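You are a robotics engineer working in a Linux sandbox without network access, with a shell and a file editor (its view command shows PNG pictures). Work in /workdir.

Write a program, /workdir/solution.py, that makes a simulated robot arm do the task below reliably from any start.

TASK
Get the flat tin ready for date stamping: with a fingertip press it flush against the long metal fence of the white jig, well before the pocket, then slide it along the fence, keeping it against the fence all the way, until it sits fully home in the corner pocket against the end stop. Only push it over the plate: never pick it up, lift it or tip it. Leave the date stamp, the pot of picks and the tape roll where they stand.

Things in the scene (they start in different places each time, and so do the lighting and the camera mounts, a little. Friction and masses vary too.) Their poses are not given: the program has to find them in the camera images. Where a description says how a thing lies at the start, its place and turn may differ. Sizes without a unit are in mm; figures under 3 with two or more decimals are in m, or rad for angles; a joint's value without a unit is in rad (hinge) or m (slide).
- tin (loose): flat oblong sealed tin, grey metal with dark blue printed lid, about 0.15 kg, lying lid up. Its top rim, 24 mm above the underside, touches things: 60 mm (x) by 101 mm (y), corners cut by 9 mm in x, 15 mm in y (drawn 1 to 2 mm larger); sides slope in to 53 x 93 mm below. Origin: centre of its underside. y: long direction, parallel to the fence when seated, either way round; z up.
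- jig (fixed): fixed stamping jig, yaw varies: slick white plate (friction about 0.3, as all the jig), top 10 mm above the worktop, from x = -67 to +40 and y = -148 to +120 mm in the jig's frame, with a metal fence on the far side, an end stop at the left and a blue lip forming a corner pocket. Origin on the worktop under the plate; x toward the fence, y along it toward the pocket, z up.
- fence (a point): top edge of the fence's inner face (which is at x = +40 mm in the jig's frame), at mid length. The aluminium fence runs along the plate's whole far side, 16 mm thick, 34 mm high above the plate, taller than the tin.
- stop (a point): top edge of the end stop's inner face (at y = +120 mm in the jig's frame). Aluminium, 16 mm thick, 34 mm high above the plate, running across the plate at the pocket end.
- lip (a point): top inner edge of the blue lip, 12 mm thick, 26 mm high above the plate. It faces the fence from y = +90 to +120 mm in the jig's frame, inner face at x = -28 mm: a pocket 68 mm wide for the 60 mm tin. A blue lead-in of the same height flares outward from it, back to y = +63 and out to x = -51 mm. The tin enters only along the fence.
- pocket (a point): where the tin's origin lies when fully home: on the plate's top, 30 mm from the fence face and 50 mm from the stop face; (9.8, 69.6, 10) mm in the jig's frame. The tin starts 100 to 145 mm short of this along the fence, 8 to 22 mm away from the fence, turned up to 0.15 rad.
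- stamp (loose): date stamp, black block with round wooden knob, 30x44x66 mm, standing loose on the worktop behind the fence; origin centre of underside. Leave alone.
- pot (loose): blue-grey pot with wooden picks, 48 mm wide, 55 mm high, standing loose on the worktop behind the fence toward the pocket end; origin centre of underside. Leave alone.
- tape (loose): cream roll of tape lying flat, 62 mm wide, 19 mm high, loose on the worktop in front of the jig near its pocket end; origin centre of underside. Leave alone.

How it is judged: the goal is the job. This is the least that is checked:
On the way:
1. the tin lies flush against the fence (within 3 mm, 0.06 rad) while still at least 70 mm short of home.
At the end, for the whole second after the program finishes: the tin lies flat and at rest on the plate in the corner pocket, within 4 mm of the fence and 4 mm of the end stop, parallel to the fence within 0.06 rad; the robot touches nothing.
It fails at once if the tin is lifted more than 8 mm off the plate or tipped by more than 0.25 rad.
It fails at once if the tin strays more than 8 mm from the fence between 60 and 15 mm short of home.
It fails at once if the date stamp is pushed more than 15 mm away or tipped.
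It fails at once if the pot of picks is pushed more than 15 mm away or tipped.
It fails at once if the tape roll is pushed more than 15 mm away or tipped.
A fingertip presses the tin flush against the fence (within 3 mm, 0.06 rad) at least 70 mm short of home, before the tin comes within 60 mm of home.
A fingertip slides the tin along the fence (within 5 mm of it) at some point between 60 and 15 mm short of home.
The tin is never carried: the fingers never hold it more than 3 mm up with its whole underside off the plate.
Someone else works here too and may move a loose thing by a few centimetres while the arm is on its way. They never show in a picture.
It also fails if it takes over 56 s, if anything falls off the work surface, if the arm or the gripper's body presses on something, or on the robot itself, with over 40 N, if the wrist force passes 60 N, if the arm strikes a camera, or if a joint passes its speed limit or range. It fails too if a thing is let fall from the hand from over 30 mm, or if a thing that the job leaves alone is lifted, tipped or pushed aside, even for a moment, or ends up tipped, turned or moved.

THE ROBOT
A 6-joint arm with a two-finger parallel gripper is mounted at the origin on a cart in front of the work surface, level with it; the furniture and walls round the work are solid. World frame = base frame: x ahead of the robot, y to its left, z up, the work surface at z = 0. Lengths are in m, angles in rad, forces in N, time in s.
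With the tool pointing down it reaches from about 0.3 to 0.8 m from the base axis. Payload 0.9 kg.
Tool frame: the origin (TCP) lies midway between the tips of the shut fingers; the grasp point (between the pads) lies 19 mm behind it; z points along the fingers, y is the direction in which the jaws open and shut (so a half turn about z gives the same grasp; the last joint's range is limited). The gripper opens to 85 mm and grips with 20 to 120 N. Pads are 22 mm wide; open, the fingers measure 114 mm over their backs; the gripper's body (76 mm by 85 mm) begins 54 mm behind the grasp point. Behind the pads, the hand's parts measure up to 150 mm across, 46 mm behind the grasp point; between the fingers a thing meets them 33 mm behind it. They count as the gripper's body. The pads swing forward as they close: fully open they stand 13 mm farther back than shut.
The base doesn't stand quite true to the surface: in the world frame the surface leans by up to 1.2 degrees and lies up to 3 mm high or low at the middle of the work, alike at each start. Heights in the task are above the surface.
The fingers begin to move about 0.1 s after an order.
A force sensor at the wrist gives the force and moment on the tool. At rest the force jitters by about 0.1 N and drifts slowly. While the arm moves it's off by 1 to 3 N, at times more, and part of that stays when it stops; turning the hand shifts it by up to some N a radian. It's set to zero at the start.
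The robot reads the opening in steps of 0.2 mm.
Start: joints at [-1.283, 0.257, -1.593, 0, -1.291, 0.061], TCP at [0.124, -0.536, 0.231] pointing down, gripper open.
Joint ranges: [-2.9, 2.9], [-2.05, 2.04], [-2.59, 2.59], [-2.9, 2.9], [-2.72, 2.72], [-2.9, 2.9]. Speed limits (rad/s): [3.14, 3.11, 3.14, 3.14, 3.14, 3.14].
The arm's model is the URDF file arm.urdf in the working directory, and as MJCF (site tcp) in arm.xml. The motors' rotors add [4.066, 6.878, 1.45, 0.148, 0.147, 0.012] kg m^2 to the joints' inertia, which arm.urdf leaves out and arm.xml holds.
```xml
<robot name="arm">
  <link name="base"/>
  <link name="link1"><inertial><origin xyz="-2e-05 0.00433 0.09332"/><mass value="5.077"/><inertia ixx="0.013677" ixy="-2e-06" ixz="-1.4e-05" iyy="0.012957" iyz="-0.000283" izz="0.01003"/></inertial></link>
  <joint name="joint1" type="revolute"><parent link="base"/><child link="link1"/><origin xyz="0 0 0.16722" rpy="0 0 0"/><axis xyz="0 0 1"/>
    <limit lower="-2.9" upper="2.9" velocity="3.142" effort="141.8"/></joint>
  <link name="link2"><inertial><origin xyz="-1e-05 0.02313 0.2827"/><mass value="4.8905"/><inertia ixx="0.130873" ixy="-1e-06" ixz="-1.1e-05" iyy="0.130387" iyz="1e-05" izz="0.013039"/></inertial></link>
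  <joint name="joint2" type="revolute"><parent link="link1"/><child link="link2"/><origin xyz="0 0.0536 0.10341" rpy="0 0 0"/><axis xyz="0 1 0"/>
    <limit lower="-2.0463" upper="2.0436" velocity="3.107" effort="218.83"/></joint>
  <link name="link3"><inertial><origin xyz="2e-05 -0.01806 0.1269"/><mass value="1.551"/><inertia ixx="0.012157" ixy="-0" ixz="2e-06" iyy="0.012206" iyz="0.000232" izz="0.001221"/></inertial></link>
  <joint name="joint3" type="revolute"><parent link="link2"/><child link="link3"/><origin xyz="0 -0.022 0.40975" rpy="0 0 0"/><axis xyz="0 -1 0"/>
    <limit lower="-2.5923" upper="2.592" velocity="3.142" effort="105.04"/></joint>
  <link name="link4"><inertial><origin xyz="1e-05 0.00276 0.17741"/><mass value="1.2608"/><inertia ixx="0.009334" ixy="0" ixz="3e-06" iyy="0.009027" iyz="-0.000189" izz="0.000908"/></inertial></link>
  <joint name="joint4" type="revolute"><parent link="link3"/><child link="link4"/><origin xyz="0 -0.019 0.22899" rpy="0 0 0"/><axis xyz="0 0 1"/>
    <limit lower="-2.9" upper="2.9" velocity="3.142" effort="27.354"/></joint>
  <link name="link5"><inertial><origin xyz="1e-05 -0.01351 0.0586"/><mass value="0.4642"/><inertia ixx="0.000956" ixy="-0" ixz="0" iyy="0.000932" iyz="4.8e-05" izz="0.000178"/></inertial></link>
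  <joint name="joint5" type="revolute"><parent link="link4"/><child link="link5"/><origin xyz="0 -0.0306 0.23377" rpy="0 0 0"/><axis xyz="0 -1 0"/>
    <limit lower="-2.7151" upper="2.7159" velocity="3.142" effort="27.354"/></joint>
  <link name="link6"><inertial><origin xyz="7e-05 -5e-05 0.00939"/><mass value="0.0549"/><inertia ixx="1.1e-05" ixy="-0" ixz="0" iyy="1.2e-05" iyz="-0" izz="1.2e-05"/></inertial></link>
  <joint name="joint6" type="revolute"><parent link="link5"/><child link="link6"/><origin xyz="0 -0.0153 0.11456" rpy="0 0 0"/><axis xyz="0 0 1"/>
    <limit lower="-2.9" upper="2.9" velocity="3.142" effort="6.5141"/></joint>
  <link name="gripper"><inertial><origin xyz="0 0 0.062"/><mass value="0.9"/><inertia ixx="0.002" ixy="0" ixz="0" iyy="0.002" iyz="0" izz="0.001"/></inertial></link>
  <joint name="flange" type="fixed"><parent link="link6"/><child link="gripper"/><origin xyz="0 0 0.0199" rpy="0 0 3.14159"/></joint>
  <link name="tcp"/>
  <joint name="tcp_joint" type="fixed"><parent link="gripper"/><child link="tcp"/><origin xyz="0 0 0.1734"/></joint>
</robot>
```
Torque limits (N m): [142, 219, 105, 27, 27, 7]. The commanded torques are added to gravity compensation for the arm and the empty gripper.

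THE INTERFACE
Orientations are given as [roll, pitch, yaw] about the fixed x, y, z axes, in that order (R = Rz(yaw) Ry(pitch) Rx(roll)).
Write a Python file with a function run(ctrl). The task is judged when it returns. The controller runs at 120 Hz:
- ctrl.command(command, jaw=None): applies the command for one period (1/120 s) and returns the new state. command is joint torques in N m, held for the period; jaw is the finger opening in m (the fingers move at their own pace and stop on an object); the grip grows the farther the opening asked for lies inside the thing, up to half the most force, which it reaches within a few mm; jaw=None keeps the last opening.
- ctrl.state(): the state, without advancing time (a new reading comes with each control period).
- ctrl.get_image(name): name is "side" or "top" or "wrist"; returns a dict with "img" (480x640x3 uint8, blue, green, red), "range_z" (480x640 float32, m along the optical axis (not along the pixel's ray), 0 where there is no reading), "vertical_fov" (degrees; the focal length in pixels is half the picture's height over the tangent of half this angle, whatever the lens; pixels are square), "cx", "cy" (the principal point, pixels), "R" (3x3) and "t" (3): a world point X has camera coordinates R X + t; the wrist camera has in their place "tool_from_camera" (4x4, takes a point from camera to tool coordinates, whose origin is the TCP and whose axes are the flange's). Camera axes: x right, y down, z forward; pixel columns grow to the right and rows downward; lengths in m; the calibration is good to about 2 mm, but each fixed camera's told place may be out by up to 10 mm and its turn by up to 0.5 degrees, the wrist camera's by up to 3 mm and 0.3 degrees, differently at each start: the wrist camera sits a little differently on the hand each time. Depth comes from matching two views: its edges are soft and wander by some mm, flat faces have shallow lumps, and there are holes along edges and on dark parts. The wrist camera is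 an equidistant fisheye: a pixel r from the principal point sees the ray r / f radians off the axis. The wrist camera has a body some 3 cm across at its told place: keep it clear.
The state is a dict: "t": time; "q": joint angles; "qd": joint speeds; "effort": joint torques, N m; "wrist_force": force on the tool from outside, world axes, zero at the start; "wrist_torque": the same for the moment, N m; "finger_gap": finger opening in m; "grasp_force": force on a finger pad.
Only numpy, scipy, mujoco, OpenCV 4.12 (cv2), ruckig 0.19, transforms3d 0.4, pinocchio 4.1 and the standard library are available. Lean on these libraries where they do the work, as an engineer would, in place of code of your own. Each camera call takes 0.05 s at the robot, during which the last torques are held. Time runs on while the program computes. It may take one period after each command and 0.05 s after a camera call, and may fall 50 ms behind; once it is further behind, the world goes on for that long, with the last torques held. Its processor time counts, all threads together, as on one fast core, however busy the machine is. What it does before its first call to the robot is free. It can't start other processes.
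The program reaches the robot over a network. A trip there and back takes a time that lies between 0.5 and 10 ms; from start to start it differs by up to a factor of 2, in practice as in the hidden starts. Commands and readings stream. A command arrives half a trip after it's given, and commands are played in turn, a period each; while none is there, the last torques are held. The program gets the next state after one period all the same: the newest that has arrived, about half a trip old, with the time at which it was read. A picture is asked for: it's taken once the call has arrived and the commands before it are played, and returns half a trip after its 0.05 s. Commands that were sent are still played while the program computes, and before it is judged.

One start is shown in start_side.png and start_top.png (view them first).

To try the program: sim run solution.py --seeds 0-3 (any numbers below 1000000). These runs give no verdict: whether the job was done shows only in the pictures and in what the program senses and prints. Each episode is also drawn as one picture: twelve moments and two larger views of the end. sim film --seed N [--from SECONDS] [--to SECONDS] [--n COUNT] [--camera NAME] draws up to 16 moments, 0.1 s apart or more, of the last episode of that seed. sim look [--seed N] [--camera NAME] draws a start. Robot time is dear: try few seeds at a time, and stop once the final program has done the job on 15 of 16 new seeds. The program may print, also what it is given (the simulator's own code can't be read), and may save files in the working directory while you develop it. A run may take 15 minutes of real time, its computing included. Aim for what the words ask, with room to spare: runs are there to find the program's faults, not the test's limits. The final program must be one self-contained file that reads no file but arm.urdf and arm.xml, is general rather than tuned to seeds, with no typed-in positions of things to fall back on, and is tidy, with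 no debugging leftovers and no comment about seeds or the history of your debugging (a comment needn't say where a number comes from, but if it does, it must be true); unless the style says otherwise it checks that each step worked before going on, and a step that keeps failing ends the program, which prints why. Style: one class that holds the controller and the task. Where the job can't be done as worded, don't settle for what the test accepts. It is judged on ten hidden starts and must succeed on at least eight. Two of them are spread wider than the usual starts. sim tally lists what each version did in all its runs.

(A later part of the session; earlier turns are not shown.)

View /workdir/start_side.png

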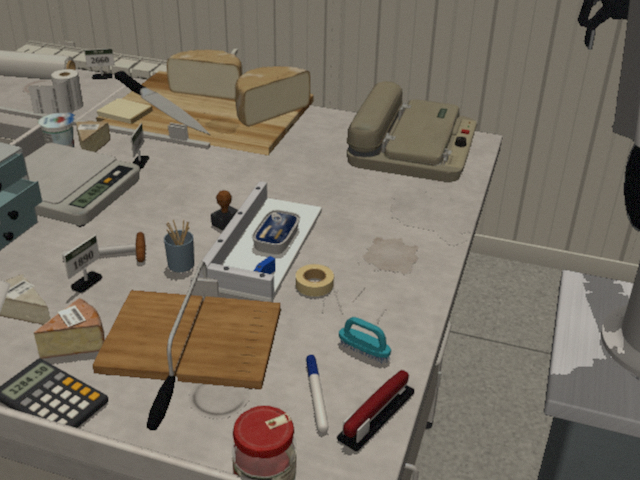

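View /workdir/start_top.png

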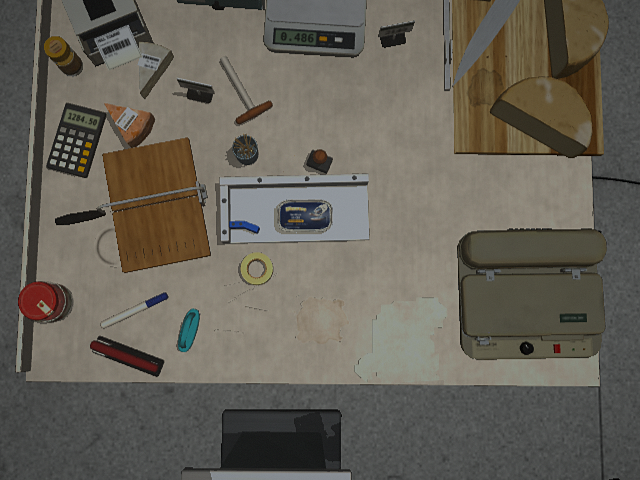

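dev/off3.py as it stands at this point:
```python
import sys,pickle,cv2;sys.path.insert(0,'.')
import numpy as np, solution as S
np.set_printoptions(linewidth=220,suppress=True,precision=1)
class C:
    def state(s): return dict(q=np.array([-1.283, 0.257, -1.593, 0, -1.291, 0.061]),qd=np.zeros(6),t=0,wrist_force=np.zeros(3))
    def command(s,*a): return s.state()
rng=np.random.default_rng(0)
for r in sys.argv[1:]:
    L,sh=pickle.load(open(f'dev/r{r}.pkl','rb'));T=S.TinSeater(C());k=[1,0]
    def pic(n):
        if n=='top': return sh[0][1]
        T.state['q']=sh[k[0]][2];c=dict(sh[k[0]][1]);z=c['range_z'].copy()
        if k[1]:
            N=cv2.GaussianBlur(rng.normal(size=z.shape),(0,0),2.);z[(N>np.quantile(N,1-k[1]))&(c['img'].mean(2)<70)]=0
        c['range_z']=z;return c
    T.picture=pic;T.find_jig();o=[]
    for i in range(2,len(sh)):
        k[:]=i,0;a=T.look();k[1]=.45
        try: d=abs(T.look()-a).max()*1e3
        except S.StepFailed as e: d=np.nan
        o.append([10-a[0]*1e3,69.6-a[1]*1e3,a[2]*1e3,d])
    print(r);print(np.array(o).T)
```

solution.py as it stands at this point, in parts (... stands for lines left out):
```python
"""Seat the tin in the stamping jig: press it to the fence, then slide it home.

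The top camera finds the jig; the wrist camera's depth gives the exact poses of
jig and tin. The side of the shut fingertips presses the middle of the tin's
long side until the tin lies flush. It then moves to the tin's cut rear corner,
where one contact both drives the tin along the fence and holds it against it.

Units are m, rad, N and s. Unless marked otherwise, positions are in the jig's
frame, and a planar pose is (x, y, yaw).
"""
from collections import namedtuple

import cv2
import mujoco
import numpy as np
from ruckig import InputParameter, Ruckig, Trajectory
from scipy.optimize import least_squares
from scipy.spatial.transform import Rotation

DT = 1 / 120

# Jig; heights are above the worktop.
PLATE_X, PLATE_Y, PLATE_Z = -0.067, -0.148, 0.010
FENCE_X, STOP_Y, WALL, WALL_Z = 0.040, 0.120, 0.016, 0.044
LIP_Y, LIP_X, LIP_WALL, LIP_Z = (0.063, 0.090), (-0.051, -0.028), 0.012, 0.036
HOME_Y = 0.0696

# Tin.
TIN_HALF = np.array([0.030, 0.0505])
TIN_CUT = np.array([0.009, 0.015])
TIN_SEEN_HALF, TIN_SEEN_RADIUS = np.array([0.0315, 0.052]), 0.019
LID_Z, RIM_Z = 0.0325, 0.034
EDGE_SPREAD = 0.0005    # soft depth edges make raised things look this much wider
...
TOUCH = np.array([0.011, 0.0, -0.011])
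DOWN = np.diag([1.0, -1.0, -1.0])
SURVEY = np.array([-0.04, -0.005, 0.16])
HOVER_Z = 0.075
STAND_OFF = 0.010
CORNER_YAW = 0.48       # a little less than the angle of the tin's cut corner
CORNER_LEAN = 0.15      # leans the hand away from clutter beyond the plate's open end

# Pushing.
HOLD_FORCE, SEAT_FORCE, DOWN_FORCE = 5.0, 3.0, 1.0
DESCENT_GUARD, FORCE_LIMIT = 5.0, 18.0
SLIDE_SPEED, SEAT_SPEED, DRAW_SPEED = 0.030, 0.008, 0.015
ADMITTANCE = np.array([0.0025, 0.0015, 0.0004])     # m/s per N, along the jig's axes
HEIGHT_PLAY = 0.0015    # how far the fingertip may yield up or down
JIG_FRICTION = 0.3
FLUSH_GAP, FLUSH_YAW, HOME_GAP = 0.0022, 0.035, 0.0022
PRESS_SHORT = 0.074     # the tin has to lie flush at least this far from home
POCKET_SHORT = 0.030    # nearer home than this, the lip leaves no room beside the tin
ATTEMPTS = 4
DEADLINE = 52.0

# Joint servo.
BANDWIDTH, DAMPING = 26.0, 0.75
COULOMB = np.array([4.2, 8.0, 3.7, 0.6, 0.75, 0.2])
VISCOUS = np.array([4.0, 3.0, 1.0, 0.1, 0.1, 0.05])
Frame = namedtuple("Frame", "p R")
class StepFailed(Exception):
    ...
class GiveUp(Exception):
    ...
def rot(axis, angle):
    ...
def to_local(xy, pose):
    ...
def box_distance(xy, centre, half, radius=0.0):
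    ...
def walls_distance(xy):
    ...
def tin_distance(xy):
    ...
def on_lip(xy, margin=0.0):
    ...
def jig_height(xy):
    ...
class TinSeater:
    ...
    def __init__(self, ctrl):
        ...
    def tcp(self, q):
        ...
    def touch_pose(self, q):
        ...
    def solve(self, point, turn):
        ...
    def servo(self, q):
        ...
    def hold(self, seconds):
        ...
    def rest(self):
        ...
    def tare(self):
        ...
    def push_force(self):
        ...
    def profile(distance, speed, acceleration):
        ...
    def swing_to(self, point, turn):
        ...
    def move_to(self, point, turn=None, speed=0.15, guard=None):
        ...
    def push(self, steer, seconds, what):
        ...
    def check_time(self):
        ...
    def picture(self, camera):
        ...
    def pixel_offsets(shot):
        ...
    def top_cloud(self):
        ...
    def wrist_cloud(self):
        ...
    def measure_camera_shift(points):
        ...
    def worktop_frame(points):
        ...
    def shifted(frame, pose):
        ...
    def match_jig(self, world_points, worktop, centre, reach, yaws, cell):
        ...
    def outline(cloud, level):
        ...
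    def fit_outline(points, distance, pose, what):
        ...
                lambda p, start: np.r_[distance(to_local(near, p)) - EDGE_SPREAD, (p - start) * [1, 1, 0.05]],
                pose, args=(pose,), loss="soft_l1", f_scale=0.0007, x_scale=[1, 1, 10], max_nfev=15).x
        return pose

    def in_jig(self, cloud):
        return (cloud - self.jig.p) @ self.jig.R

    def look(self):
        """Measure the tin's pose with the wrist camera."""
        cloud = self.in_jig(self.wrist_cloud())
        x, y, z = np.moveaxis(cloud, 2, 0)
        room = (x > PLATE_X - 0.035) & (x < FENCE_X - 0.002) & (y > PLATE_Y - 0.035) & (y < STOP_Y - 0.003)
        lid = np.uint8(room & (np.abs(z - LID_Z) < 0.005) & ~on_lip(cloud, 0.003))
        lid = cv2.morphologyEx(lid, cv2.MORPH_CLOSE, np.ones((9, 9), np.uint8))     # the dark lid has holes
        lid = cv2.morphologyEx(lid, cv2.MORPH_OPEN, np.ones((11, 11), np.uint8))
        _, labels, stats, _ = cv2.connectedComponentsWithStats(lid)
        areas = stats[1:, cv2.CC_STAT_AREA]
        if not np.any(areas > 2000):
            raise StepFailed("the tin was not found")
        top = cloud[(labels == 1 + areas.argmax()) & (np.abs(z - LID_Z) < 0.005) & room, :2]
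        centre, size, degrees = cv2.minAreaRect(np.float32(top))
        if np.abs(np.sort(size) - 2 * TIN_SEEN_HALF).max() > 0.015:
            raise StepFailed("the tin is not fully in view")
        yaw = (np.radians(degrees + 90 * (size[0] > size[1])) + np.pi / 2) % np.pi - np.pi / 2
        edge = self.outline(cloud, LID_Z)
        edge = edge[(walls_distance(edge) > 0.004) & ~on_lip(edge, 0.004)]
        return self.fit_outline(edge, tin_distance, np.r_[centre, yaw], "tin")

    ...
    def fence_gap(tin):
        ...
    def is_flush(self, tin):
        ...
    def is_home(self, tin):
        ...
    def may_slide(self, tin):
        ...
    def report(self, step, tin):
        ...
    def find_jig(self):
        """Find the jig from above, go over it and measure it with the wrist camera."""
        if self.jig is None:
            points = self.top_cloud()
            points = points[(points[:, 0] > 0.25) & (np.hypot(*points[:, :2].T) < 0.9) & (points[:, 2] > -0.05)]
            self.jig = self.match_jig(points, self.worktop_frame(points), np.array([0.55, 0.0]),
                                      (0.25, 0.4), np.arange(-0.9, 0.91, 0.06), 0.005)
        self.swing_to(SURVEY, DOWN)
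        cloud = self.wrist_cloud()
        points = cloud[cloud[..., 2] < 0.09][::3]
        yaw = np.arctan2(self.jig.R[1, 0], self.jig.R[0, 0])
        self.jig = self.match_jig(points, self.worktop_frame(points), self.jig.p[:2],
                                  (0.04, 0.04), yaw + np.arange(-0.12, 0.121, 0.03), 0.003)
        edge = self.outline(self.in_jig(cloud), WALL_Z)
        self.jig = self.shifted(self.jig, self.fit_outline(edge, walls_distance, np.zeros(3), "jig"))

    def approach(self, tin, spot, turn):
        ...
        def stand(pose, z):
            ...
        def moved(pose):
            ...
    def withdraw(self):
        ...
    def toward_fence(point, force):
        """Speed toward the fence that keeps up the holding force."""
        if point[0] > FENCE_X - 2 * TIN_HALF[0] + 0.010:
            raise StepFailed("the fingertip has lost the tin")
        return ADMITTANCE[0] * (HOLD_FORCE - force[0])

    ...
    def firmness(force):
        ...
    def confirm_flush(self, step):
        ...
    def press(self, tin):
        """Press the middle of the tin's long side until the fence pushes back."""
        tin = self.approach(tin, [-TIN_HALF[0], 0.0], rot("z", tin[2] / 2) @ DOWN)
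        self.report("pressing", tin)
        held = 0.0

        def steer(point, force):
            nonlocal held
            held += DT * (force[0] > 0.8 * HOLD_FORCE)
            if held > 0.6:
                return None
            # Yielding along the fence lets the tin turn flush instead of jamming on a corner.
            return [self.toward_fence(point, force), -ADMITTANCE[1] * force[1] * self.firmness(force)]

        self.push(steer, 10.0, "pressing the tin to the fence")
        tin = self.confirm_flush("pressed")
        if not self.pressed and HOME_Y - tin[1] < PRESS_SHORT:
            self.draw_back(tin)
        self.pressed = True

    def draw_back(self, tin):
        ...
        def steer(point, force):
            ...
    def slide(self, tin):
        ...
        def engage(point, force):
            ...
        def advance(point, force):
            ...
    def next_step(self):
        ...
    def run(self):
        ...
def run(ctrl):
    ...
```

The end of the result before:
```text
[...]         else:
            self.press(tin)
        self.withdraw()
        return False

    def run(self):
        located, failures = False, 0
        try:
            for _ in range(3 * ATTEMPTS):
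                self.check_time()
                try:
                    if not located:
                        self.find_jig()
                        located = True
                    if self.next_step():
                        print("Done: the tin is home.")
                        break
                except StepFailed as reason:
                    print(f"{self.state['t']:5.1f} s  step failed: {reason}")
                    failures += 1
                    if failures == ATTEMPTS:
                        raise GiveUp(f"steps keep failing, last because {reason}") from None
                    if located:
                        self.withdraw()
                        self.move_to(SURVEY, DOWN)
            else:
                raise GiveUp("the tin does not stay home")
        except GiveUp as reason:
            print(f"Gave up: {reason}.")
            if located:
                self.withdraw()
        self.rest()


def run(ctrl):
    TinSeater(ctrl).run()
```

```bash
cd /workdir; python3 - <<'E'
s=open('solution.py').read()
def rep(a,b):
    global s
    assert s.count(a)==1,a
    s=s.replace(a,b)
rep("""The top camera finds the jig; the wrist camera's depth gives the exact poses of
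jig and tin.""","""The top camera finds the jig; the wrist camera's depth gives the close poses of
jig and tin.""")
rep('''# Jig; heights''','''# The part of the world in which the jig is searched for: all that the arm can work in.
SEARCH_CENTRE, SEARCH_REACH, SEARCH_YAW = np.array([0.55, 0.0]), (0.25, 0.4), 0.9

# Jig; heights''')
rep('''np.array([0.55, 0.0]),
                                      (0.25, 0.4), np.arange(-0.9, 0.91, 0.06), 0.005)''','''SEARCH_CENTRE,
                                      SEARCH_REACH, np.linspace(-SEARCH_YAW, SEARCH_YAW, 31), 0.005)''')
rep("searched for: all that the arm can work in.","searched for, set by the arm's reach.")
open('solution.py','w').write(s)
E
sim run solution.py --seeds 100-103
```

```text
seed 100: ran (36.14 s, 1.65 s of it while the program computed)
  peaks (forces smoothed over 0.04 s; joint_speed as a share of its limit): {'wrist_N': 5.5, 'joint_speed': 0.32}
  printed:
      4.2 s  seen: tin 22.5 mm from the fence, 107.5 mm short of home, turned 0.216 rad
      7.1 s  pressing: tin 22.1 mm from the fence, 106.4 mm short of home, turned 0.207 rad
     10.6 s  pressed: tin 7.8 mm from the fence, 105.8 mm short of home, turned 0.226 rad
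     10.6 s  step failed: the tin is not flush with the fence
     13.3 s  seen: tin 7.2 mm from the fence, 106.4 mm short of home, turned 0.257 rad
     16.2 s  pressing: tin 7.5 mm from the fence, 105.6 mm short of home, turned 0.226 rad
     18.2 s  pressed: tin 7.6 mm from the fence, 105.6 mm short of home, turned 0.214 rad
     18.2 s  step failed: the tin is not flush with the fence
     20.8 s  seen: tin 6.5 mm from the fence, 106.5 mm short of home, turned 0.245 rad
     23.8 s  pressing: tin 7.2 mm from the fence, 105.5 mm short of home, turned 0.220 rad
     25.8 s  pressed: tin 7.2 mm from the fence, 105.2 mm short of home, turned 0.203 rad
     25.8 s  step failed: the tin is not flush with the fence
     28.4 s  seen: tin 6.4 mm from the fence, 106.1 mm short of home, turned 0.222 rad
     31.4 s  pressing: tin 7.0 mm from the fence, 105.0 mm short of home, turned 0.203 rad
     33.4 s  pressed: tin 6.9 mm from the fence, 104.9 mm short of home, turned 0.193 rad
     33.4 s  step failed: the tin is not flush with the fence
    Gave up: steps keep failing, last because the tin is not flush with the fence.
seed 101: ran (23.84 s, 1.63 s of it while the program computed)
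  peaks (forces smoothed over 0.04 s; joint_speed as a share of its limit): {'wrist_N': 7.13, 'joint_speed': 0.32}
  printed:
      4.2 s  seen: tin 18.6 mm from the fence, 104.1 mm short of home, turned -0.049 rad
      7.1 s  pressing: tin 18.4 mm from the fence, 103.8 mm short of home, turned -0.041 rad
     10.8 s  pressed: tin 0.5 mm from the fence, 102.5 mm short of home, turned -0.002 rad
     12.3 s  seen: tin 0.2 mm from the fence, 102.6 mm short of home, turned -0.002 rad
     16.5 s  sliding: tin 0.7 mm from the fence, 102.1 mm short of home, turned -0.007 rad
     22.3 s  seen: tin -0.1 mm from the fence, 0.5 mm short of home, turned -0.012 rad
    Done: the tin is home.
seed 102: ran (23.8 s, 1.54 s of it while the program computed)
  peaks (forces smoothed over 0.04 s; joint_speed as a share of its limit): {'wrist_N': 6.99, 'joint_speed': 0.32}
  printed:
      4.0 s  seen: tin 13.3 mm from the fence, 124.4 mm short of home, turned 0.020 rad
      7.1 s  pressing: tin 13.2 mm from the fence, 123.1 mm short of home, turned 0.019 rad
     10.1 s  pressed: tin 0.5 mm from the fence, 123.2 mm short of home, turned -0.009 rad
     11.6 s  seen: tin 0.6 mm from the fence, 123.2 mm short of home, turned -0.012 rad
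     15.7 s  sliding: tin 0.3 mm from the fence, 123.3 mm short of home, turned -0.009 rad
     22.3 s  seen: tin -1.0 mm from the fence, -0.2 mm short of home, turned -0.007 rad
    Done: the tin is home.
seed 103: ran (24.74 s, 1.46 s of it while the program computed)
  peaks (forces smoothed over 0.04 s; joint_speed as a share of its limit): {'wrist_N': 7.65, 'joint_speed': 0.32}
  printed:
      4.0 s  seen: tin 19.7 mm from the fence, 129.8 mm short of home, turned 0.315 rad
      7.2 s  pressing: tin 19.3 mm from the fence, 128.3 mm short of home, turned 0.321 rad
     10.8 s  pressed: tin 1.0 mm from the fence, 136.5 mm short of home, turned -0.003 rad
     12.4 s  seen: tin 0.4 mm from the fence, 136.5 mm short of home, turned 0.000 rad
     16.4 s  sliding: tin 0.8 mm from the fence, 135.5 mm short of home, turned -0.003 rad
     23.2 s  seen: tin -0.0 mm from the fence, 0.8 mm short of home, turned 0.007 rad
    Done: the tin is home.
seed 100 drawn, picture: /workdir/pics/film_14_100.png
seed 101 drawn, picture: /workdir/pics/film_14_101.png
seed 102 drawn, picture: /workdir/pics/film_14_102.png
seed 103 drawn, picture: /workdir/pics/film_14_103.png
4 run
```

```bash
cd /workdir; sim film --seed 100 --from 7 --to 11 --n 8 --camera wrist
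```

```text
picture: /workdir/pics/part_0_100.png
```

View /workdir/pics/part_0_100.png

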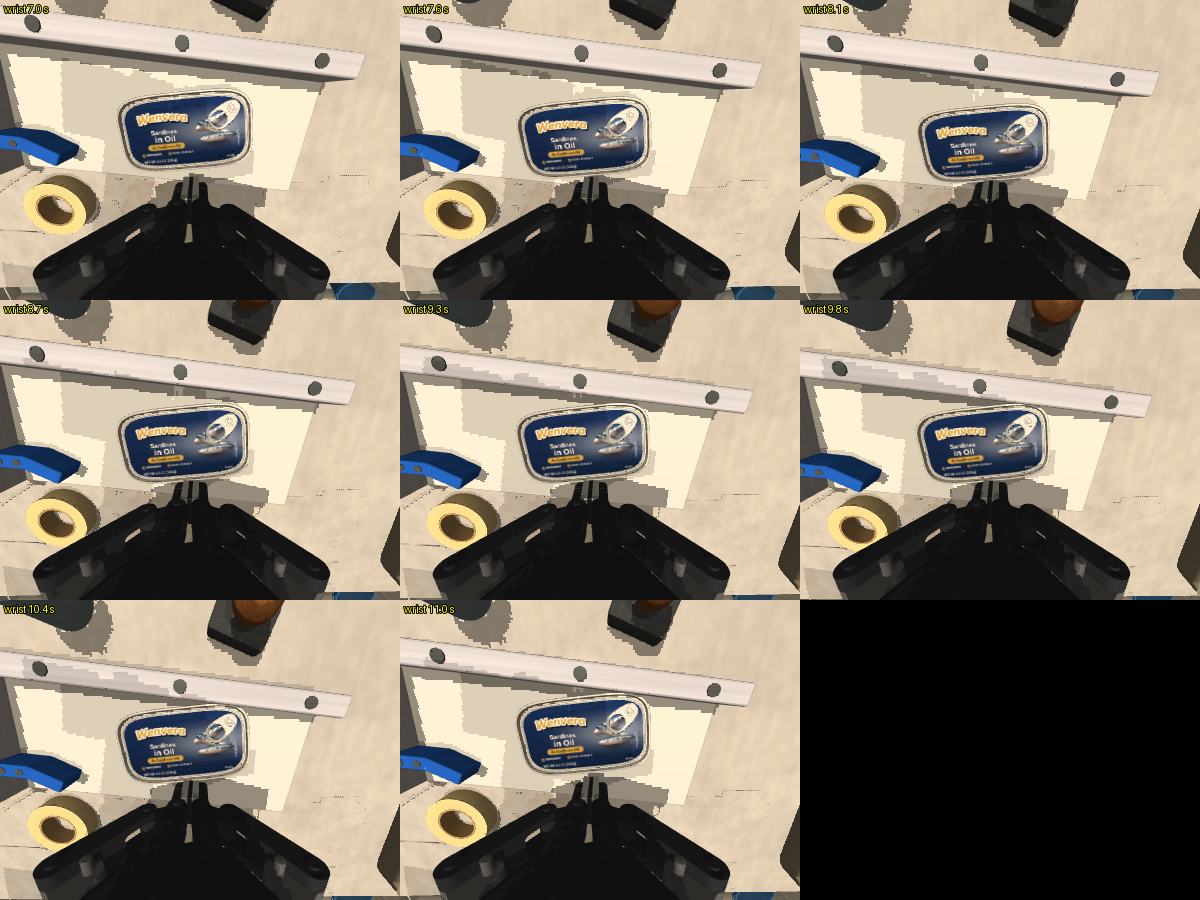

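```bash
cd /workdir; python3 - <<'E'
s=open('solution.py').read()
def rep(a,b):
    global s
    assert s.count(a)==1,a
    s=s.replace(a,b)
rep('''        """Press the middle of the tin's long side until the fence pushes back."""
        tin = self.approach(tin, [-TIN_HALF[0], 0.0], rot("z", tin[2] / 2) @ DOWN)
''','''        """Press the tin's long side until the fence pushes back.

        A turned tin is pressed toward the end that stands off, or it could wedge on
        the other end's corner. The shorter its way to the fence, the longer the lever.
        """
        lever = np.clip(TURN_GAIN * tin[2] / max(self.fence_gap(tin), 0.015), -MAX_LEVER, MAX_LEVER)
        tin = self.approach(tin, [-TIN_HALF[0], lever], DOWN)
''')
rep('''            if held > 0.6:
''','''            if held > (0.6 if point[0] > FLUSH_X - 0.0015 else 2.5):
''')
rep("if point[0] > FENCE_X - 2 * TIN_HALF[0] + 0.010:","if point[0] > FLUSH_X + 0.010:")
rep("JIG_FRICTION = 0.3\n","""JIG_FRICTION = 0.3
TURN_GAIN = 0.0016      # lever times travel, in m^2, that turns the pushed tin by about a radian
MAX_LEVER = 0.020
FLUSH_X = FENCE_X - 2 * TIN_HALF[0]                 # near side of a flush tin
""")
rep("self.push(steer, 10.0,","self.push(steer, 12.0,")
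rep("""presses the middle of the tin's
long side until the tin lies flush. It then moves to the tin's cut rear corner,
where one contact both drives the tin along the fence and holds it against it.""","""presses the tin's long side until
the tin lies flush. It then moves to the tin's cut rear corner, where one
contact both drives the tin along the fence and holds it against it.""")
rep('''        held = 0.0

''','''        held = 0.0

''')
open('solution.py','w').write(s)
E
sim run solution.py --seeds 100,103,6
```

```text
seed 100: ran (24.12 s, 1.02 s of it while the program computed)
  peaks (forces smoothed over 0.04 s; joint_speed as a share of its limit): {'wrist_N': 7.9, 'joint_speed': 0.32}
  printed:
      3.6 s  seen: tin 22.5 mm from the fence, 107.1 mm short of home, turned 0.222 rad
      6.5 s  pressing: tin 21.9 mm from the fence, 106.7 mm short of home, turned 0.205 rad
     10.8 s  pressed: tin 1.2 mm from the fence, 112.7 mm short of home, turned -0.002 rad
     12.4 s  seen: tin 0.2 mm from the fence, 112.9 mm short of home, turned 0.002 rad
     16.5 s  sliding: tin 0.6 mm from the fence, 112.3 mm short of home, turned -0.005 rad
     22.6 s  seen: tin -0.1 mm from the fence, 0.7 mm short of home, turned -0.014 rad
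    Done: the tin is home.
seed 103: ran (24.59 s, 0.86 s of it while the program computed)
  peaks (forces smoothed over 0.04 s; joint_speed as a share of its limit): {'wrist_N': 7.83, 'joint_speed': 0.32}
  printed:
      3.4 s  seen: tin 19.7 mm from the fence, 129.8 mm short of home, turned 0.319 rad
      6.5 s  pressing: tin 19.0 mm from the fence, 128.6 mm short of home, turned 0.323 rad
     10.5 s  pressed: tin 0.8 mm from the fence, 138.8 mm short of home, turned -0.006 rad
     12.0 s  seen: tin 0.3 mm from the fence, 138.8 mm short of home, turned 0.001 rad
     16.2 s  sliding: tin 0.4 mm from the fence, 137.1 mm short of home, turned 0.001 rad
     23.1 s  seen: tin 0.0 mm from the fence, 0.9 mm short of home, turned 0.010 rad
    Done: the tin is home.
seed 6: ran (23.41 s, 1.13 s of it while the program computed)
  peaks (forces smoothed over 0.04 s; joint_speed as a share of its limit): {'wrist_N': 7.48, 'joint_speed': 0.32}
  printed:
      3.6 s  seen: tin 19.5 mm from the fence, 107.5 mm short of home, turned -0.233 rad
      6.6 s  pressing: tin 19.1 mm from the fence, 107.2 mm short of home, turned -0.234 rad
     10.6 s  pressed: tin 1.1 mm from the fence, 99.6 mm short of home, turned -0.003 rad
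     12.1 s  seen: tin 0.3 mm from the fence, 99.3 mm short of home, turned -0.004 rad
     16.2 s  sliding: tin 0.7 mm from the fence, 98.7 mm short of home, turned -0.001 rad
     21.9 s  seen: tin 0.4 mm from the fence, 0.9 mm short of home, turned 0.001 rad
    Done: the tin is home.
seed 6 drawn, picture: /workdir/pics/film_17_6.png
seed 100 drawn, picture: /workdir/pics/film_17_100.png
seed 103 drawn, picture: /workdir/pics/film_17_103.png
3 run
```

```bash
cd /workdir; sim run solution.py --seeds 200-203 | grep -v drawn; sim run solution.py --seeds 204-207 | grep -v drawn
```

```text
seed 200: ran (35.58 s, 1.02 s of it while the program computed)
  peaks (forces smoothed over 0.04 s; joint_speed as a share of its limit): {'wrist_N': 6.61, 'joint_speed': 0.32}
  printed:
      3.6 s  seen: tin 18.0 mm from the fence, 118.1 mm short of home, turned 0.035 rad
      6.6 s  pressing: tin 18.3 mm from the fence, 118.1 mm short of home, turned 0.023 rad
     10.0 s  pressed: tin 2.6 mm from the fence, 118.1 mm short of home, turned 0.001 rad
     10.0 s  step failed: the tin is not flush with the fence
     12.7 s  seen: tin -0.0 mm from the fence, 119.2 mm short of home, turned -0.006 rad
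     15.7 s  pressing: tin 2.0 mm from the fence, 118.6 mm short of home, turned 0.009 rad
     17.6 s  pressed: tin 2.3 mm from the fence, 118.7 mm short of home, turned 0.015 rad
     17.6 s  step failed: the tin is not flush with the fence
     20.3 s  seen: tin 0.0 mm from the fence, 119.2 mm short of home, turned 0.006 rad
     23.3 s  pressing: tin 2.0 mm from the fence, 118.7 mm short of home, turned 0.013 rad
     25.2 s  pressed: tin 2.3 mm from the fence, 119.2 mm short of home, turned 0.004 rad
     25.2 s  step failed: the tin is not flush with the fence
     27.9 s  seen: tin 0.0 mm from the fence, 119.0 mm short of home, turned 0.005 rad
     30.9 s  pressing: tin 2.2 mm from the fence, 118.0 mm short of home, turned 0.003 rad
     32.8 s  pressed: tin 2.4 mm from the fence, 118.9 mm short of home, turned 0.002 rad
     32.8 s  step failed: the tin is not flush with the fence
    Gave up: steps keep failing, last because the tin is not flush with the fence.
seed 201: ran (24.07 s, 1.03 s of it while the program computed)
  peaks (forces smoothed over 0.04 s; joint_speed as a share of its limit): {'wrist_N': 7.2, 'joint_speed': 0.32}
  printed:
      3.6 s  seen: tin 26.9 mm from the fence, 99.9 mm short of home, turned 0.236 rad
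      6.5 s  pressing: tin 26.0 mm from the fence, 99.0 mm short of home, turned 0.223 rad
     11.0 s  pressed: tin 1.5 mm from the fence, 105.8 mm short of home, turned -0.010 rad
     12.6 s  seen: tin 0.7 mm from the fence, 106.0 mm short of home, turned 0.007 rad
     16.6 s  sliding: tin 0.7 mm from the fence, 104.8 mm short of home, turned -0.004 rad
     22.5 s  seen: tin 0.3 mm from the fence, 1.0 mm short of home, turned -0.000 rad
    Done: the tin is home.
seed 202: ran (25.51 s, 1.39 s of it while the program computed)
  peaks (forces smoothed over 0.04 s; joint_speed as a share of its limit): {'wrist_N': 6.83, 'joint_speed': 0.32}
  printed:
      4.0 s  seen: tin 24.5 mm from the fence, 145.4 mm short of home, turned 0.067 rad
      7.1 s  pressing: tin 24.3 mm from the fence, 144.1 mm short of home, turned 0.061 rad
     11.1 s  pressed: tin 1.2 mm from the fence, 145.6 mm short of home, turned -0.007 rad
     12.6 s  seen: tin 0.5 mm from the fence, 145.6 mm short of home, turned -0.014 rad
     16.8 s  sliding: tin 1.0 mm from the fence, 145.1 mm short of home, turned -0.013 rad
     24.0 s  seen: tin 0.2 mm from the fence, 1.1 mm short of home, turned -0.003 rad
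    Done: the tin is home.
seed 203: ran (23.63 s, 1.23 s of it while the program computed)
  peaks (forces smoothed over 0.04 s; joint_speed as a share of its limit): {'wrist_N': 7.02, 'joint_speed': 0.32}
  printed:
      3.8 s  seen: tin 30.7 mm from the fence, 74.1 mm short of home, turned 0.064 rad
      6.7 s  pressing: tin 30.7 mm from the fence, 73.6 mm short of home, turned 0.058 rad
     11.4 s  pressed: tin 0.8 mm from the fence, 75.5 mm short of home, turned -0.003 rad
     12.9 s  seen: tin 0.2 mm from the fence, 75.5 mm short of home, turned 0.007 rad
     17.1 s  sliding: tin 0.4 mm from the fence, 75.6 mm short of home, turned -0.008 rad
     22.1 s  seen: tin -0.2 mm from the fence, 0.6 mm short of home, turned -0.006 rad
    Done: the tin is home.
4 run
seed 204: ran (24.73 s, 1.02 s of it while the program computed)
  peaks (forces smoothed over 0.04 s; joint_speed as a share of its limit): {'wrist_N': 7.82, 'joint_speed': 0.32}
  printed:
      3.7 s  seen: tin 22.3 mm from the fence, 136.1 mm short of home, turned -0.068 rad
      6.7 s  pressing: tin 22.0 mm from the fence, 135.3 mm short of home, turned -0.067 rad
     10.8 s  pressed: tin 0.4 mm from the fence, 132.6 mm short of home, turned 0.003 rad
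     12.3 s  seen: tin -0.3 mm from the fence, 132.6 mm short of home, turned -0.009 rad
     16.4 s  sliding: tin -0.0 mm from the fence, 132.3 mm short of home, turned -0.001 rad
     23.2 s  seen: tin -0.8 mm from the fence, 0.3 mm short of home, turned 0.000 rad
    Done: the tin is home.
seed 205: ran (25.48 s, 1.0 s of it while the program computed)
  peaks (forces smoothed over 0.04 s; joint_speed as a share of its limit): {'wrist_N': 7.19, 'joint_speed': 0.32}
  printed:
      3.5 s  seen: tin 31.1 mm from the fence, 136.6 mm short of home, turned 0.016 rad
      6.7 s  pressing: tin 30.0 mm from the fence, 135.0 mm short of home, turned 0.012 rad
     11.4 s  pressed: tin 0.7 mm from the fence, 135.3 mm short of home, turned -0.004 rad
     12.9 s  seen: tin 0.3 mm from the fence, 135.4 mm short of home, turned 0.001 rad
     17.0 s  sliding: tin 0.6 mm from the fence, 133.9 mm short of home, turned -0.008 rad
     23.9 s  seen: tin 0.0 mm from the fence, 0.4 mm short of home, turned 0.002 rad
    Done: the tin is home.
seed 206: ran (23.58 s, 1.0 s of it while the program computed)
  peaks (forces smoothed over 0.04 s; joint_speed as a share of its limit): {'wrist_N': 7.18, 'joint_speed': 0.32}
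  printed:
      3.5 s  seen: tin 9.9 mm from the fence, 140.1 mm short of home, turned 0.108 rad
      6.4 s  pressing: tin 10.1 mm from the fence, 139.3 mm short of home, turned 0.104 rad
      9.3 s  pressed: tin 0.4 mm from the fence, 142.5 mm short of home, turned -0.008 rad
     10.9 s  seen: tin -0.0 mm from the fence, 142.3 mm short of home, turned -0.005 rad
     14.9 s  sliding: tin 0.2 mm from the fence, 142.2 mm short of home, turned -0.011 rad
     22.1 s  seen: tin -1.7 mm from the fence, -0.3 mm short of home, turned -0.011 rad
    Done: the tin is home.
seed 207: ran (22.45 s, 0.8 s of it while the program computed)
  peaks (forces smoothed over 0.04 s; joint_speed as a share of its limit): {'wrist_N': 7.26, 'joint_speed': 0.32}
  printed:
      3.3 s  seen: tin 12.7 mm from the fence, 92.7 mm short of home, turned 0.204 rad
      6.3 s  pressing: tin 12.9 mm from the fence, 92.4 mm short of home, turned 0.187 rad
      9.6 s  pressed: tin 0.6 mm from the fence, 98.1 mm short of home, turned -0.006 rad
     11.2 s  seen: tin 0.4 mm from the fence, 98.2 mm short of home, turned -0.006 rad
     15.2 s  sliding: tin 0.3 mm from the fence, 96.9 mm short of home, turned -0.003 rad
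     20.9 s  seen: tin -0.3 mm from the fence, 0.1 mm short of home, turned -0.001 rad
    Done: the tin is home.
4 run
```

```bash
cd /workdir; python3 - <<'E'
s=open('solution.py').read()
def rep(a,b):
    global s
    assert s.count(a)==1,a
    s=s.replace(a,b)
rep('''    def look(self):
        """Measure the tin's pose with the wrist camera."""
        cloud = self.in_jig(self.wrist_cloud())
''','''    def recentre_jig(self, world_cloud):
        """Shift the jig's frame onto fence and stop, each if both its edges are in view.

        Gaps are then measured within one picture, so the camera's errors mostly cancel.
        """
        edge = self.outline(self.in_jig(world_cloud), WALL_Z)
        shift = np.zeros(3)
        for axis, face, half_length in ((0, FENCE_X, 0.11), (1, STOP_Y, 0.03)):
            across = edge[np.abs(edge[:, 1 - axis]) < half_length, axis] - face
            sides = [across[np.abs(across - side) < 0.005] for side in (0, WALL)]
            if min(map(len, sides)) > 50:
                shift[axis] = np.mean([np.median(side) for side in sides]) - WALL / 2
        self.jig = self.shifted(self.jig, shift)

    def look(self):
        """Measure the tin's pose with the wrist camera."""
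        world_cloud = self.wrist_cloud()
        self.recentre_jig(world_cloud)
        cloud = self.in_jig(world_cloud)
''')
open('solution.py','w').write(s)
E
OMP_NUM_THREADS=1 python3 dev/off3.py 0 1 2 3 4 5 6 7 | grep -A2 '^[0-9]'
cat solution.py dev/tail.py > dev/logged.py; sim run dev/logged.py --seeds 200,206
```

```text
0
[[ 18.8  18.7  18.8   1.4   1.    0.4   0.6   1.1   0.4]
 [127.4 125.6 125.7 125.  124.5 124.3 124.4 123.7   0.6]
--
1
[[  22.4   22.3   22.5    1.4    0.7    0.4    0.9    1.3    0.5]
 [ 129.   127.7  127.8  123.6  123.6  123.5  123.2  123.     1. ]
--
2
[[17.8 17.5 17.7  1.3  0.6  0.2  0.7  1.   0.1]
 [84.7 85.6 85.3 87.8 87.4 86.6 86.8 86.4  0.3]
--
3
[[ 17.   16.8  16.7  -0.2  -0.4  -0.6  -0.5  -0.2  -0.9]
 [126.9 125.6 125.4 129.1 129.6 129.7 129.4 129.1  -0.5]
--
4
[[ 12.8  12.5  12.6   2.    0.5   1.5   1.7   0.8   0.6  -0.    0.1   0.5  -0.3]
 [104.6 103.7 103.6 104.9 105.8 104.9 104.8 104.7 105.1 104.6 104.6 104.5   0. ]
--
5
[[ 12.9  12.5  12.7   0.4   0.2  -0.2  -0.2   0.5  -0.3]
 [104.4 103.3 103.2 104.4 104.7 104.2 104.2 104.   -0.1]
--
6
[[ 17.6  17.4  17.7   1.4   1.1   0.7   0.2   0.7   1.1   0.1]
 [ 84.6  85.2  85.   87.2 112.7 112.4 112.1 112.3 111.8   0.3]
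--
7
[[  19.5   19.5   19.8    1.3    0.8    0.3    0.7    1.1   -0.1    0.9    1.4    0.3   -0.6]
 [ 108.1  107.4  107.6  101.1  101.   100.7  100.5  100.1    9.1   10.8   10.9    0.9   -1.1]
seed 200: ran (31.05 s, 1.02 s of it while the program computed)
  peaks (forces smoothed over 0.04 s; joint_speed as a share of its limit): {'wrist_N': 7.06, 'joint_speed': 0.32}
  printed:
      3.5 s  seen: tin 18.2 mm from the fence, 118.1 mm short of home, turned 0.033 rad
      6.5 s  pressing: tin 18.6 mm from the fence, 117.8 mm short of home, turned 0.021 rad
      9.9 s  pressed: tin 2.2 mm from the fence, 118.5 mm short of home, turned 0.004 rad
      9.9 s  step failed: the tin is not flush with the fence
     12.5 s  seen: tin -0.2 mm from the fence, 119.1 mm short of home, turned 0.016 rad
     15.5 s  pressing: tin 2.1 mm from the fence, 117.9 mm short of home, turned -0.000 rad
     17.5 s  pressed: tin 2.2 mm from the fence, 118.5 mm short of home, turned 0.003 rad
     19.1 s  seen: tin 1.8 mm from the fence, 117.8 mm short of home, turned -0.000 rad
     23.2 s  sliding: tin 2.0 mm from the fence, 116.5 mm short of home, turned -0.012 rad
     29.5 s  seen: tin 0.7 mm from the fence, 1.6 mm short of home, turned -0.002 rad
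    Done: the tin is home.
    log 9 [1.32333155e-03 3.50470090e-05 0.00000000e+00] [ 0.59463978 -0.12553766 -0.0041817 ]
seed 206: ran (23.45 s, 0.87 s of it while the program computed)
  peaks (forces smoothed over 0.04 s; joint_speed as a share of its limit): {'wrist_N': 6.68, 'joint_speed': 0.32}
  printed:
      3.4 s  seen: tin 10.1 mm from the fence, 140.2 mm short of home, turned 0.114 rad
      6.3 s  pressing: tin 10.1 mm from the fence, 139.4 mm short of home, turned 0.107 rad
      9.2 s  pressed: tin 0.4 mm from the fence, 142.5 mm short of home, turned -0.003 rad
     10.7 s  seen: tin 0.1 mm from the fence, 142.2 mm short of home, turned -0.012 rad
     14.8 s  sliding: tin 0.1 mm from the fence, 142.2 mm short of home, turned -0.014 rad
     21.9 s  seen: tin -0.9 mm from the fence, -0.7 mm short of home, turned -0.009 rad
    Done: the tin is home.
    log 8 [-0.00024138  0.00016049  0.        ] [ 0.519637   -0.12799095 -0.00122632]
seed 200 drawn, picture: /workdir/pics/film_27_200.png
seed 206 drawn, picture: /workdir/pics/film_27_206.png
2 run
```

```bash
cd /workdir; cat > dev/off4.py <<'E'
import sys,pickle,time;sys.path.insert(0,'.')
import numpy as np, solution as S
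np.set_printoptions(linewidth=200,suppress=True,precision=1)
class C:
    def state(s): return dict(q=np.array([-1.283, 0.257, -1.593, 0, -1.291, 0.061]),qd=np.zeros(6),t=0,wrist_force=np.zeros(3))
    def command(s,*a): return s.state()
for r in sys.argv[1:]:
    L,sh=pickle.load(open(f'dev/r{r}.pkl','rb'));T=S.TinSeater(C());k=[1]
    def pic(n):
        if n=='top': return sh[0][1]
        T.state['q']=sh[k[0]][2];return sh[k[0]][1]
    T.picture=pic;T.find_jig();J=T.jig;print('run',r,T.camera_shift*1e3,J.p*1e3)
    for i in range(2,len(sh)):
        k[0]=i;tin=T.look();w=T.wrist_cloud()
        cl=T.in_jig(w);z=cl[...,2];pz=np.median(z[(abs(z-.01)<.006)&(abs(cl[...,0]+.01)<.04)&(abs(cl[...,1])<.11)])
        fz=np.median(z[(abs(z-.044)<.006)&(abs(cl[...,0]-.048)<.004)&(abs(cl[...,1])<.11)])
        lz=np.median(z[(abs(z-.0325)<.006)&(S.tin_distance(S.to_local(cl[...,:2],tin))<-.008)])
        e=T.outline(cl,S.WALL_Z)*1e3;m=lambda a:np.median(a) if len(a)>8 else np.nan
        ed=np.array([m(e[(abs(e[:,0]-40)<4)&(abs(e[:,1])<110),0])-40,m(e[(abs(e[:,0]-56)<4)&(abs(e[:,1])<110),0])-56,m(e[(abs(e[:,1]-120)<5)&(abs(e[:,0])<30),1])-120,m(e[(abs(e[:,1]-136)<5)&(abs(e[:,0])<30),1])-136,m(e[(abs(e[:,1]+148)<8)&(abs(e[:,0]-48)<5),1])+148])
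        l=S.to_local(T.outline(cl,S.LID_Z),tin)*1e3
        te=np.array([m(l[(abs(l[:,0]+31)<4)&(abs(l[:,1])<30),0]),m(l[(abs(l[:,0]-31)<4)&(abs(l[:,1])<30),0]),m(l[(abs(l[:,1]+52)<4)&(abs(l[:,0])<12),1]),m(l[(abs(l[:,1]-52)<4)&(abs(l[:,0])<12),1])])
        print(f'{sh[i][3]:5.1f} plate{pz*1e3:5.1f} lid{lz*1e3:5.1f} fence{fz*1e3:5.1f} gap{10-tin[0]*1e3:5.1f}','edges',ed,'tin',te,'touch',T.touch_pose(sh[i][2]).p*1e3)
E
OMP_NUM_THREADS=1 python3 dev/off4.py 9 8 3 1
```

```text
run 9 [1.3 0.  0. ] [ 594.8 -124.8   -4.2]
  3.5 plate 10.4 lid 32.3 fence 44.8 gap 18.2 edges [ 0.8 -0.8  0.3 -0.3 -2.3] tin [-31.3  31.1 -52.6  52.5] touch [-45.5 -15.4 170.6]
  4.9 plate 11.5 lid 33.3 fence 45.9 gap 18.5 edges [ 0.2 -0.2  nan  nan -2.3] tin [-32.4  32.4 -53.5  54.3] touch [-48.4 -47.1  75.7]
  6.4 plate 12.0 lid 33.8 fence 46.4 gap 18.6 edges [-0.2  0.2  nan  nan -3.3] tin [-32.9  32.6 -54.3  54.6] touch [-48.8 -46.9  34.7]
  9.9 plate 12.0 lid 33.8 fence 46.4 gap  2.2 edges [ 0.1 -0.1  nan  nan -4.7] tin [-32.8   nan -54.3  54.6] touch [-20.7 -46.5  33.9]
 12.5 plate 10.5 lid 32.4 fence 44.9 gap -0.2 edges [ 0.7 -0.7  0.5 -0.5 -2. ] tin [-32.    nan -52.8  52.4] touch [-40.1  -4.9 159.4]
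 13.9 plate 11.5 lid 33.4 fence 45.9 gap  1.5 edges [ 0.2 -0.2 -0.1  nan -2.6] tin [-32.3   nan -53.5  54. ] touch [-30.6 -48.4  75.1]
 15.4 plate 12.0 lid 33.8 fence 46.4 gap  2.1 edges [ 0.1 -0.1  nan  nan -5.2] tin [-32.    nan -54.6  54.4] touch [-31.9 -48.   34.7]
 17.5 plate 12.0 lid 33.8 fence 46.4 gap  2.2 edges [ 0.  -0.   nan  nan -4.1] tin [-32.5   nan -53.6  54.6] touch [-20.7 -47.7  34.1]
 19.1 plate 11.5 lid 33.4 fence 46.0 gap  1.8 edges [ 0.4 -0.4  0.1  nan -2.6] tin [-32.5   nan -53.5  54.1] touch [-29.5 -47.3  74.4]
 20.4 plate 11.4 lid 33.3 fence 45.8 gap  1.0 edges [ 0.2 -0.2  nan  nan -2.7] tin [-32.1   nan -53.8  54.1] touch [-28.  -91.2  74.7]
 21.9 plate 11.8 lid 33.7 fence 46.3 gap  1.5 edges [-0.1  0.1  nan  nan -3.1] tin [-32.1   nan -54.7  54.1] touch [-28.4 -91.4  34.4]
 23.2 plate 11.8 lid 33.7 fence 46.3 gap  2.0 edges [ 0.  -0.   nan  nan -4.6] tin [-32.1   nan -55.   53.5] touch [-20.2 -86.6  33.7]
 29.5 plate 11.3 lid 33.1 fence 45.7 gap  0.7 edges [ 0.2 -0.3  0.1 -0.1 -4.2] tin [-32.1   nan -52.5   nan] touch [-27.6  26.3  74.6]
run 8 [-0.2  0.2  0. ] [ 518.9 -127.6   -1.2]
  3.4 plate 10.2 lid 31.7 fence 44.1 gap 10.1 edges [ 1.  -1.   0.  -0.   0.6] tin [-30.9  31.1 -51.9  51.8] touch [-39.1  -9.3 145.6]
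  4.7 plate  9.9 lid 31.4 fence 43.8 gap 10.3 edges [ 0.6 -0.6  nan  nan  0.5] tin [-31.3  31.3 -52.5  52.4] touch [-42.  -62.3  75.1]
  6.2 plate  9.7 lid 31.3 fence 43.7 gap 10.1 edges [ 0.4 -0.4  nan  nan -0. ] tin [-31.3  31.5 -52.6  52.9] touch [-41.6 -62.1  34.6]
  9.2 plate  9.8 lid 31.3 fence 43.7 gap  0.4 edges [ 0.6 -0.6  nan  nan  0.4] tin [-31.9   nan -52.9  52.9] touch [-19.8 -61.5  34. ]
 10.7 plate  9.9 lid 31.5 fence 43.9 gap  0.1 edges [ 0.7 -0.7  nan  nan  1. ] tin [-32.1   nan -52.3  52.5] touch [-28.  -61.1  74.5]
 12.0 plate  9.7 lid 31.4 fence 43.8 gap -0.9 edges [ 0.5 -0.5  nan  nan  1.9] tin [-32.1   nan -52.3  52.4] touch [ -26.4 -115.3   74.7]
 13.5 plate  9.6 lid 31.2 fence 43.6 gap -0.5 edges [ 0.5 -0.5  nan  nan  0. ] tin [-32.1   nan -53.1  52.9] touch [ -26.3 -115.9   34.4]
 14.8 plate  9.6 lid 31.2 fence 43.7 gap  0.1 edges [ 0.5 -0.5  nan  nan  0.5] tin [-32.    nan -53.2  52.9] touch [ -18.9 -111.7   33.8]
 21.9 plate 10.1 lid 31.6 fence 44.0 gap -0.9 edges [ 0.6 -0.6  0.4 -0.4  1.1] tin [-32.3   nan -52.6   nan] touch [-24.4  26.8  74.7]
run 3 [ 3.1 -0.8  0. ] [624.2 -91.3   2.5]
  4.2 plate 10.2 lid 31.8 fence 44.0 gap 17.0 edges [ 1.3 -1.3  0.5 -0.5  3.2] tin [-31.   31.2 -51.6  51.7] touch [-31.8   1.1 160.6]
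  5.7 plate  9.5 lid 31.0 fence 43.3 gap 16.8 edges [ 0.6 -0.6  nan  nan  2.6] tin [-31.1  31.3 -51.9  52.1] touch [-46.5 -62.1  74.5]
  7.1 plate  9.2 lid 30.7 fence 43.1 gap 16.7 edges [ 0.5 -0.5  nan  nan  2.3] tin [-31.1  31.5 -52.9  52.8] touch [-46.4 -61.8  33.6]
  9.9 plate  9.2 lid 30.7 fence 43.1 gap -0.2 edges [ 0.6 -0.6  nan  nan  2. ] tin [-32.    nan -52.6  53.3] touch [-19.8 -61.4  32.7]
 11.4 plate  9.5 lid 31.0 fence 43.3 gap -0.4 edges [ 0.8 -0.8  nan  nan  1.6] tin [-32.2   nan -52.   52.3] touch [-27.1 -61.3  73.3]
 12.6 plate  9.3 lid 30.9 fence 43.2 gap -0.6 edges [ 0.7 -0.7  nan  nan  2.7] tin [-32.2   nan -51.9  52.5] touch [ -26.  -103.7   73.7]
 14.0 plate  9.0 lid 30.6 fence 43.0 gap -0.5 edges [ 0.6 -0.6  nan  nan  2.5] tin [-32.1   nan -52.4  52.7] touch [ -26.1 -104.2   33.4]
 15.3 plate  9.0 lid 30.6 fence 43.0 gap -0.2 edges [ 0.6 -0.6  nan  nan  2.5] tin [-31.9   nan -52.5  52.7] touch [-18.3 -99.8  32.7]
 21.8 plate  9.7 lid 31.3 fence 43.7 gap -0.9 edges [ 0.6 -0.6  0.7 -0.6  1.3] tin [-32.1   nan -52.3   nan] touch [-26.1  26.7  73.6]
run 1 [-0.3 -0.5  0. ] [ 663.7 -141.9   -2.1]
  3.9 plate 10.5 lid 32.2 fence 44.7 gap 22.4 edges [ 0.9 -0.9  0.3 -0.3 -0.5] tin [-31.1  31.4 -52.4  52.9] touch [-40.   -9.1 152.7]
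  5.2 plate 10.8 lid 32.5 fence 44.9 gap 22.3 edges [ 0.2 -0.2  nan  nan -0.7] tin [-31.8  31.8 -53.7  54.1] touch [-52.4 -55.3  74.8]
  6.7 plate 11.0 lid 32.8 fence 45.2 gap 22.5 edges [-0.1  0.1  nan  nan -2.2] tin [-32.1  32.2 -54.   54.1] touch [-52.6 -54.7  33.8]
  9.6 plate 11.1 lid 32.8 fence 45.3 gap  1.4 edges [ 0.2 -0.2  nan  nan -2.4] tin [-33.    nan -53.7  54.5] touch [-20.5 -54.2  32.9]
 11.1 plate 10.8 lid 32.6 fence 45.0 gap  0.7 edges [ 0.4 -0.4  nan  nan -1. ] tin [-32.2   nan -53.4  53.8] touch [-27.9 -52.7  73.4]
 12.5 plate 10.8 lid 32.6 fence 45.2 gap  0.4 edges [ 0.3 -0.3  nan  nan -1. ] tin [-32.2   nan -53.5  53.3] touch [-28.  -97.2  73.7]
 13.9 plate 11.1 lid 32.9 fence 45.4 gap  0.9 edges [-0.   0.   nan  nan -1.6] tin [-32.1   nan -54.   53.6] touch [-27.7 -97.6  33.5]
 15.2 plate 11.1 lid 32.9 fence 45.4 gap  1.3 edges [ 0.1 -0.1  nan  nan -2.1] tin [-32.2   nan -54.   54.2] touch [-19.6 -93.2  32.8]
 21.8 plate 11.0 lid 32.8 fence 45.3 gap  0.5 edges [ 0.3 -0.3  0.  -0.  -2.3] tin [-32.1   nan -52.5   nan] touch [-25.1  26.4  73.6]
```

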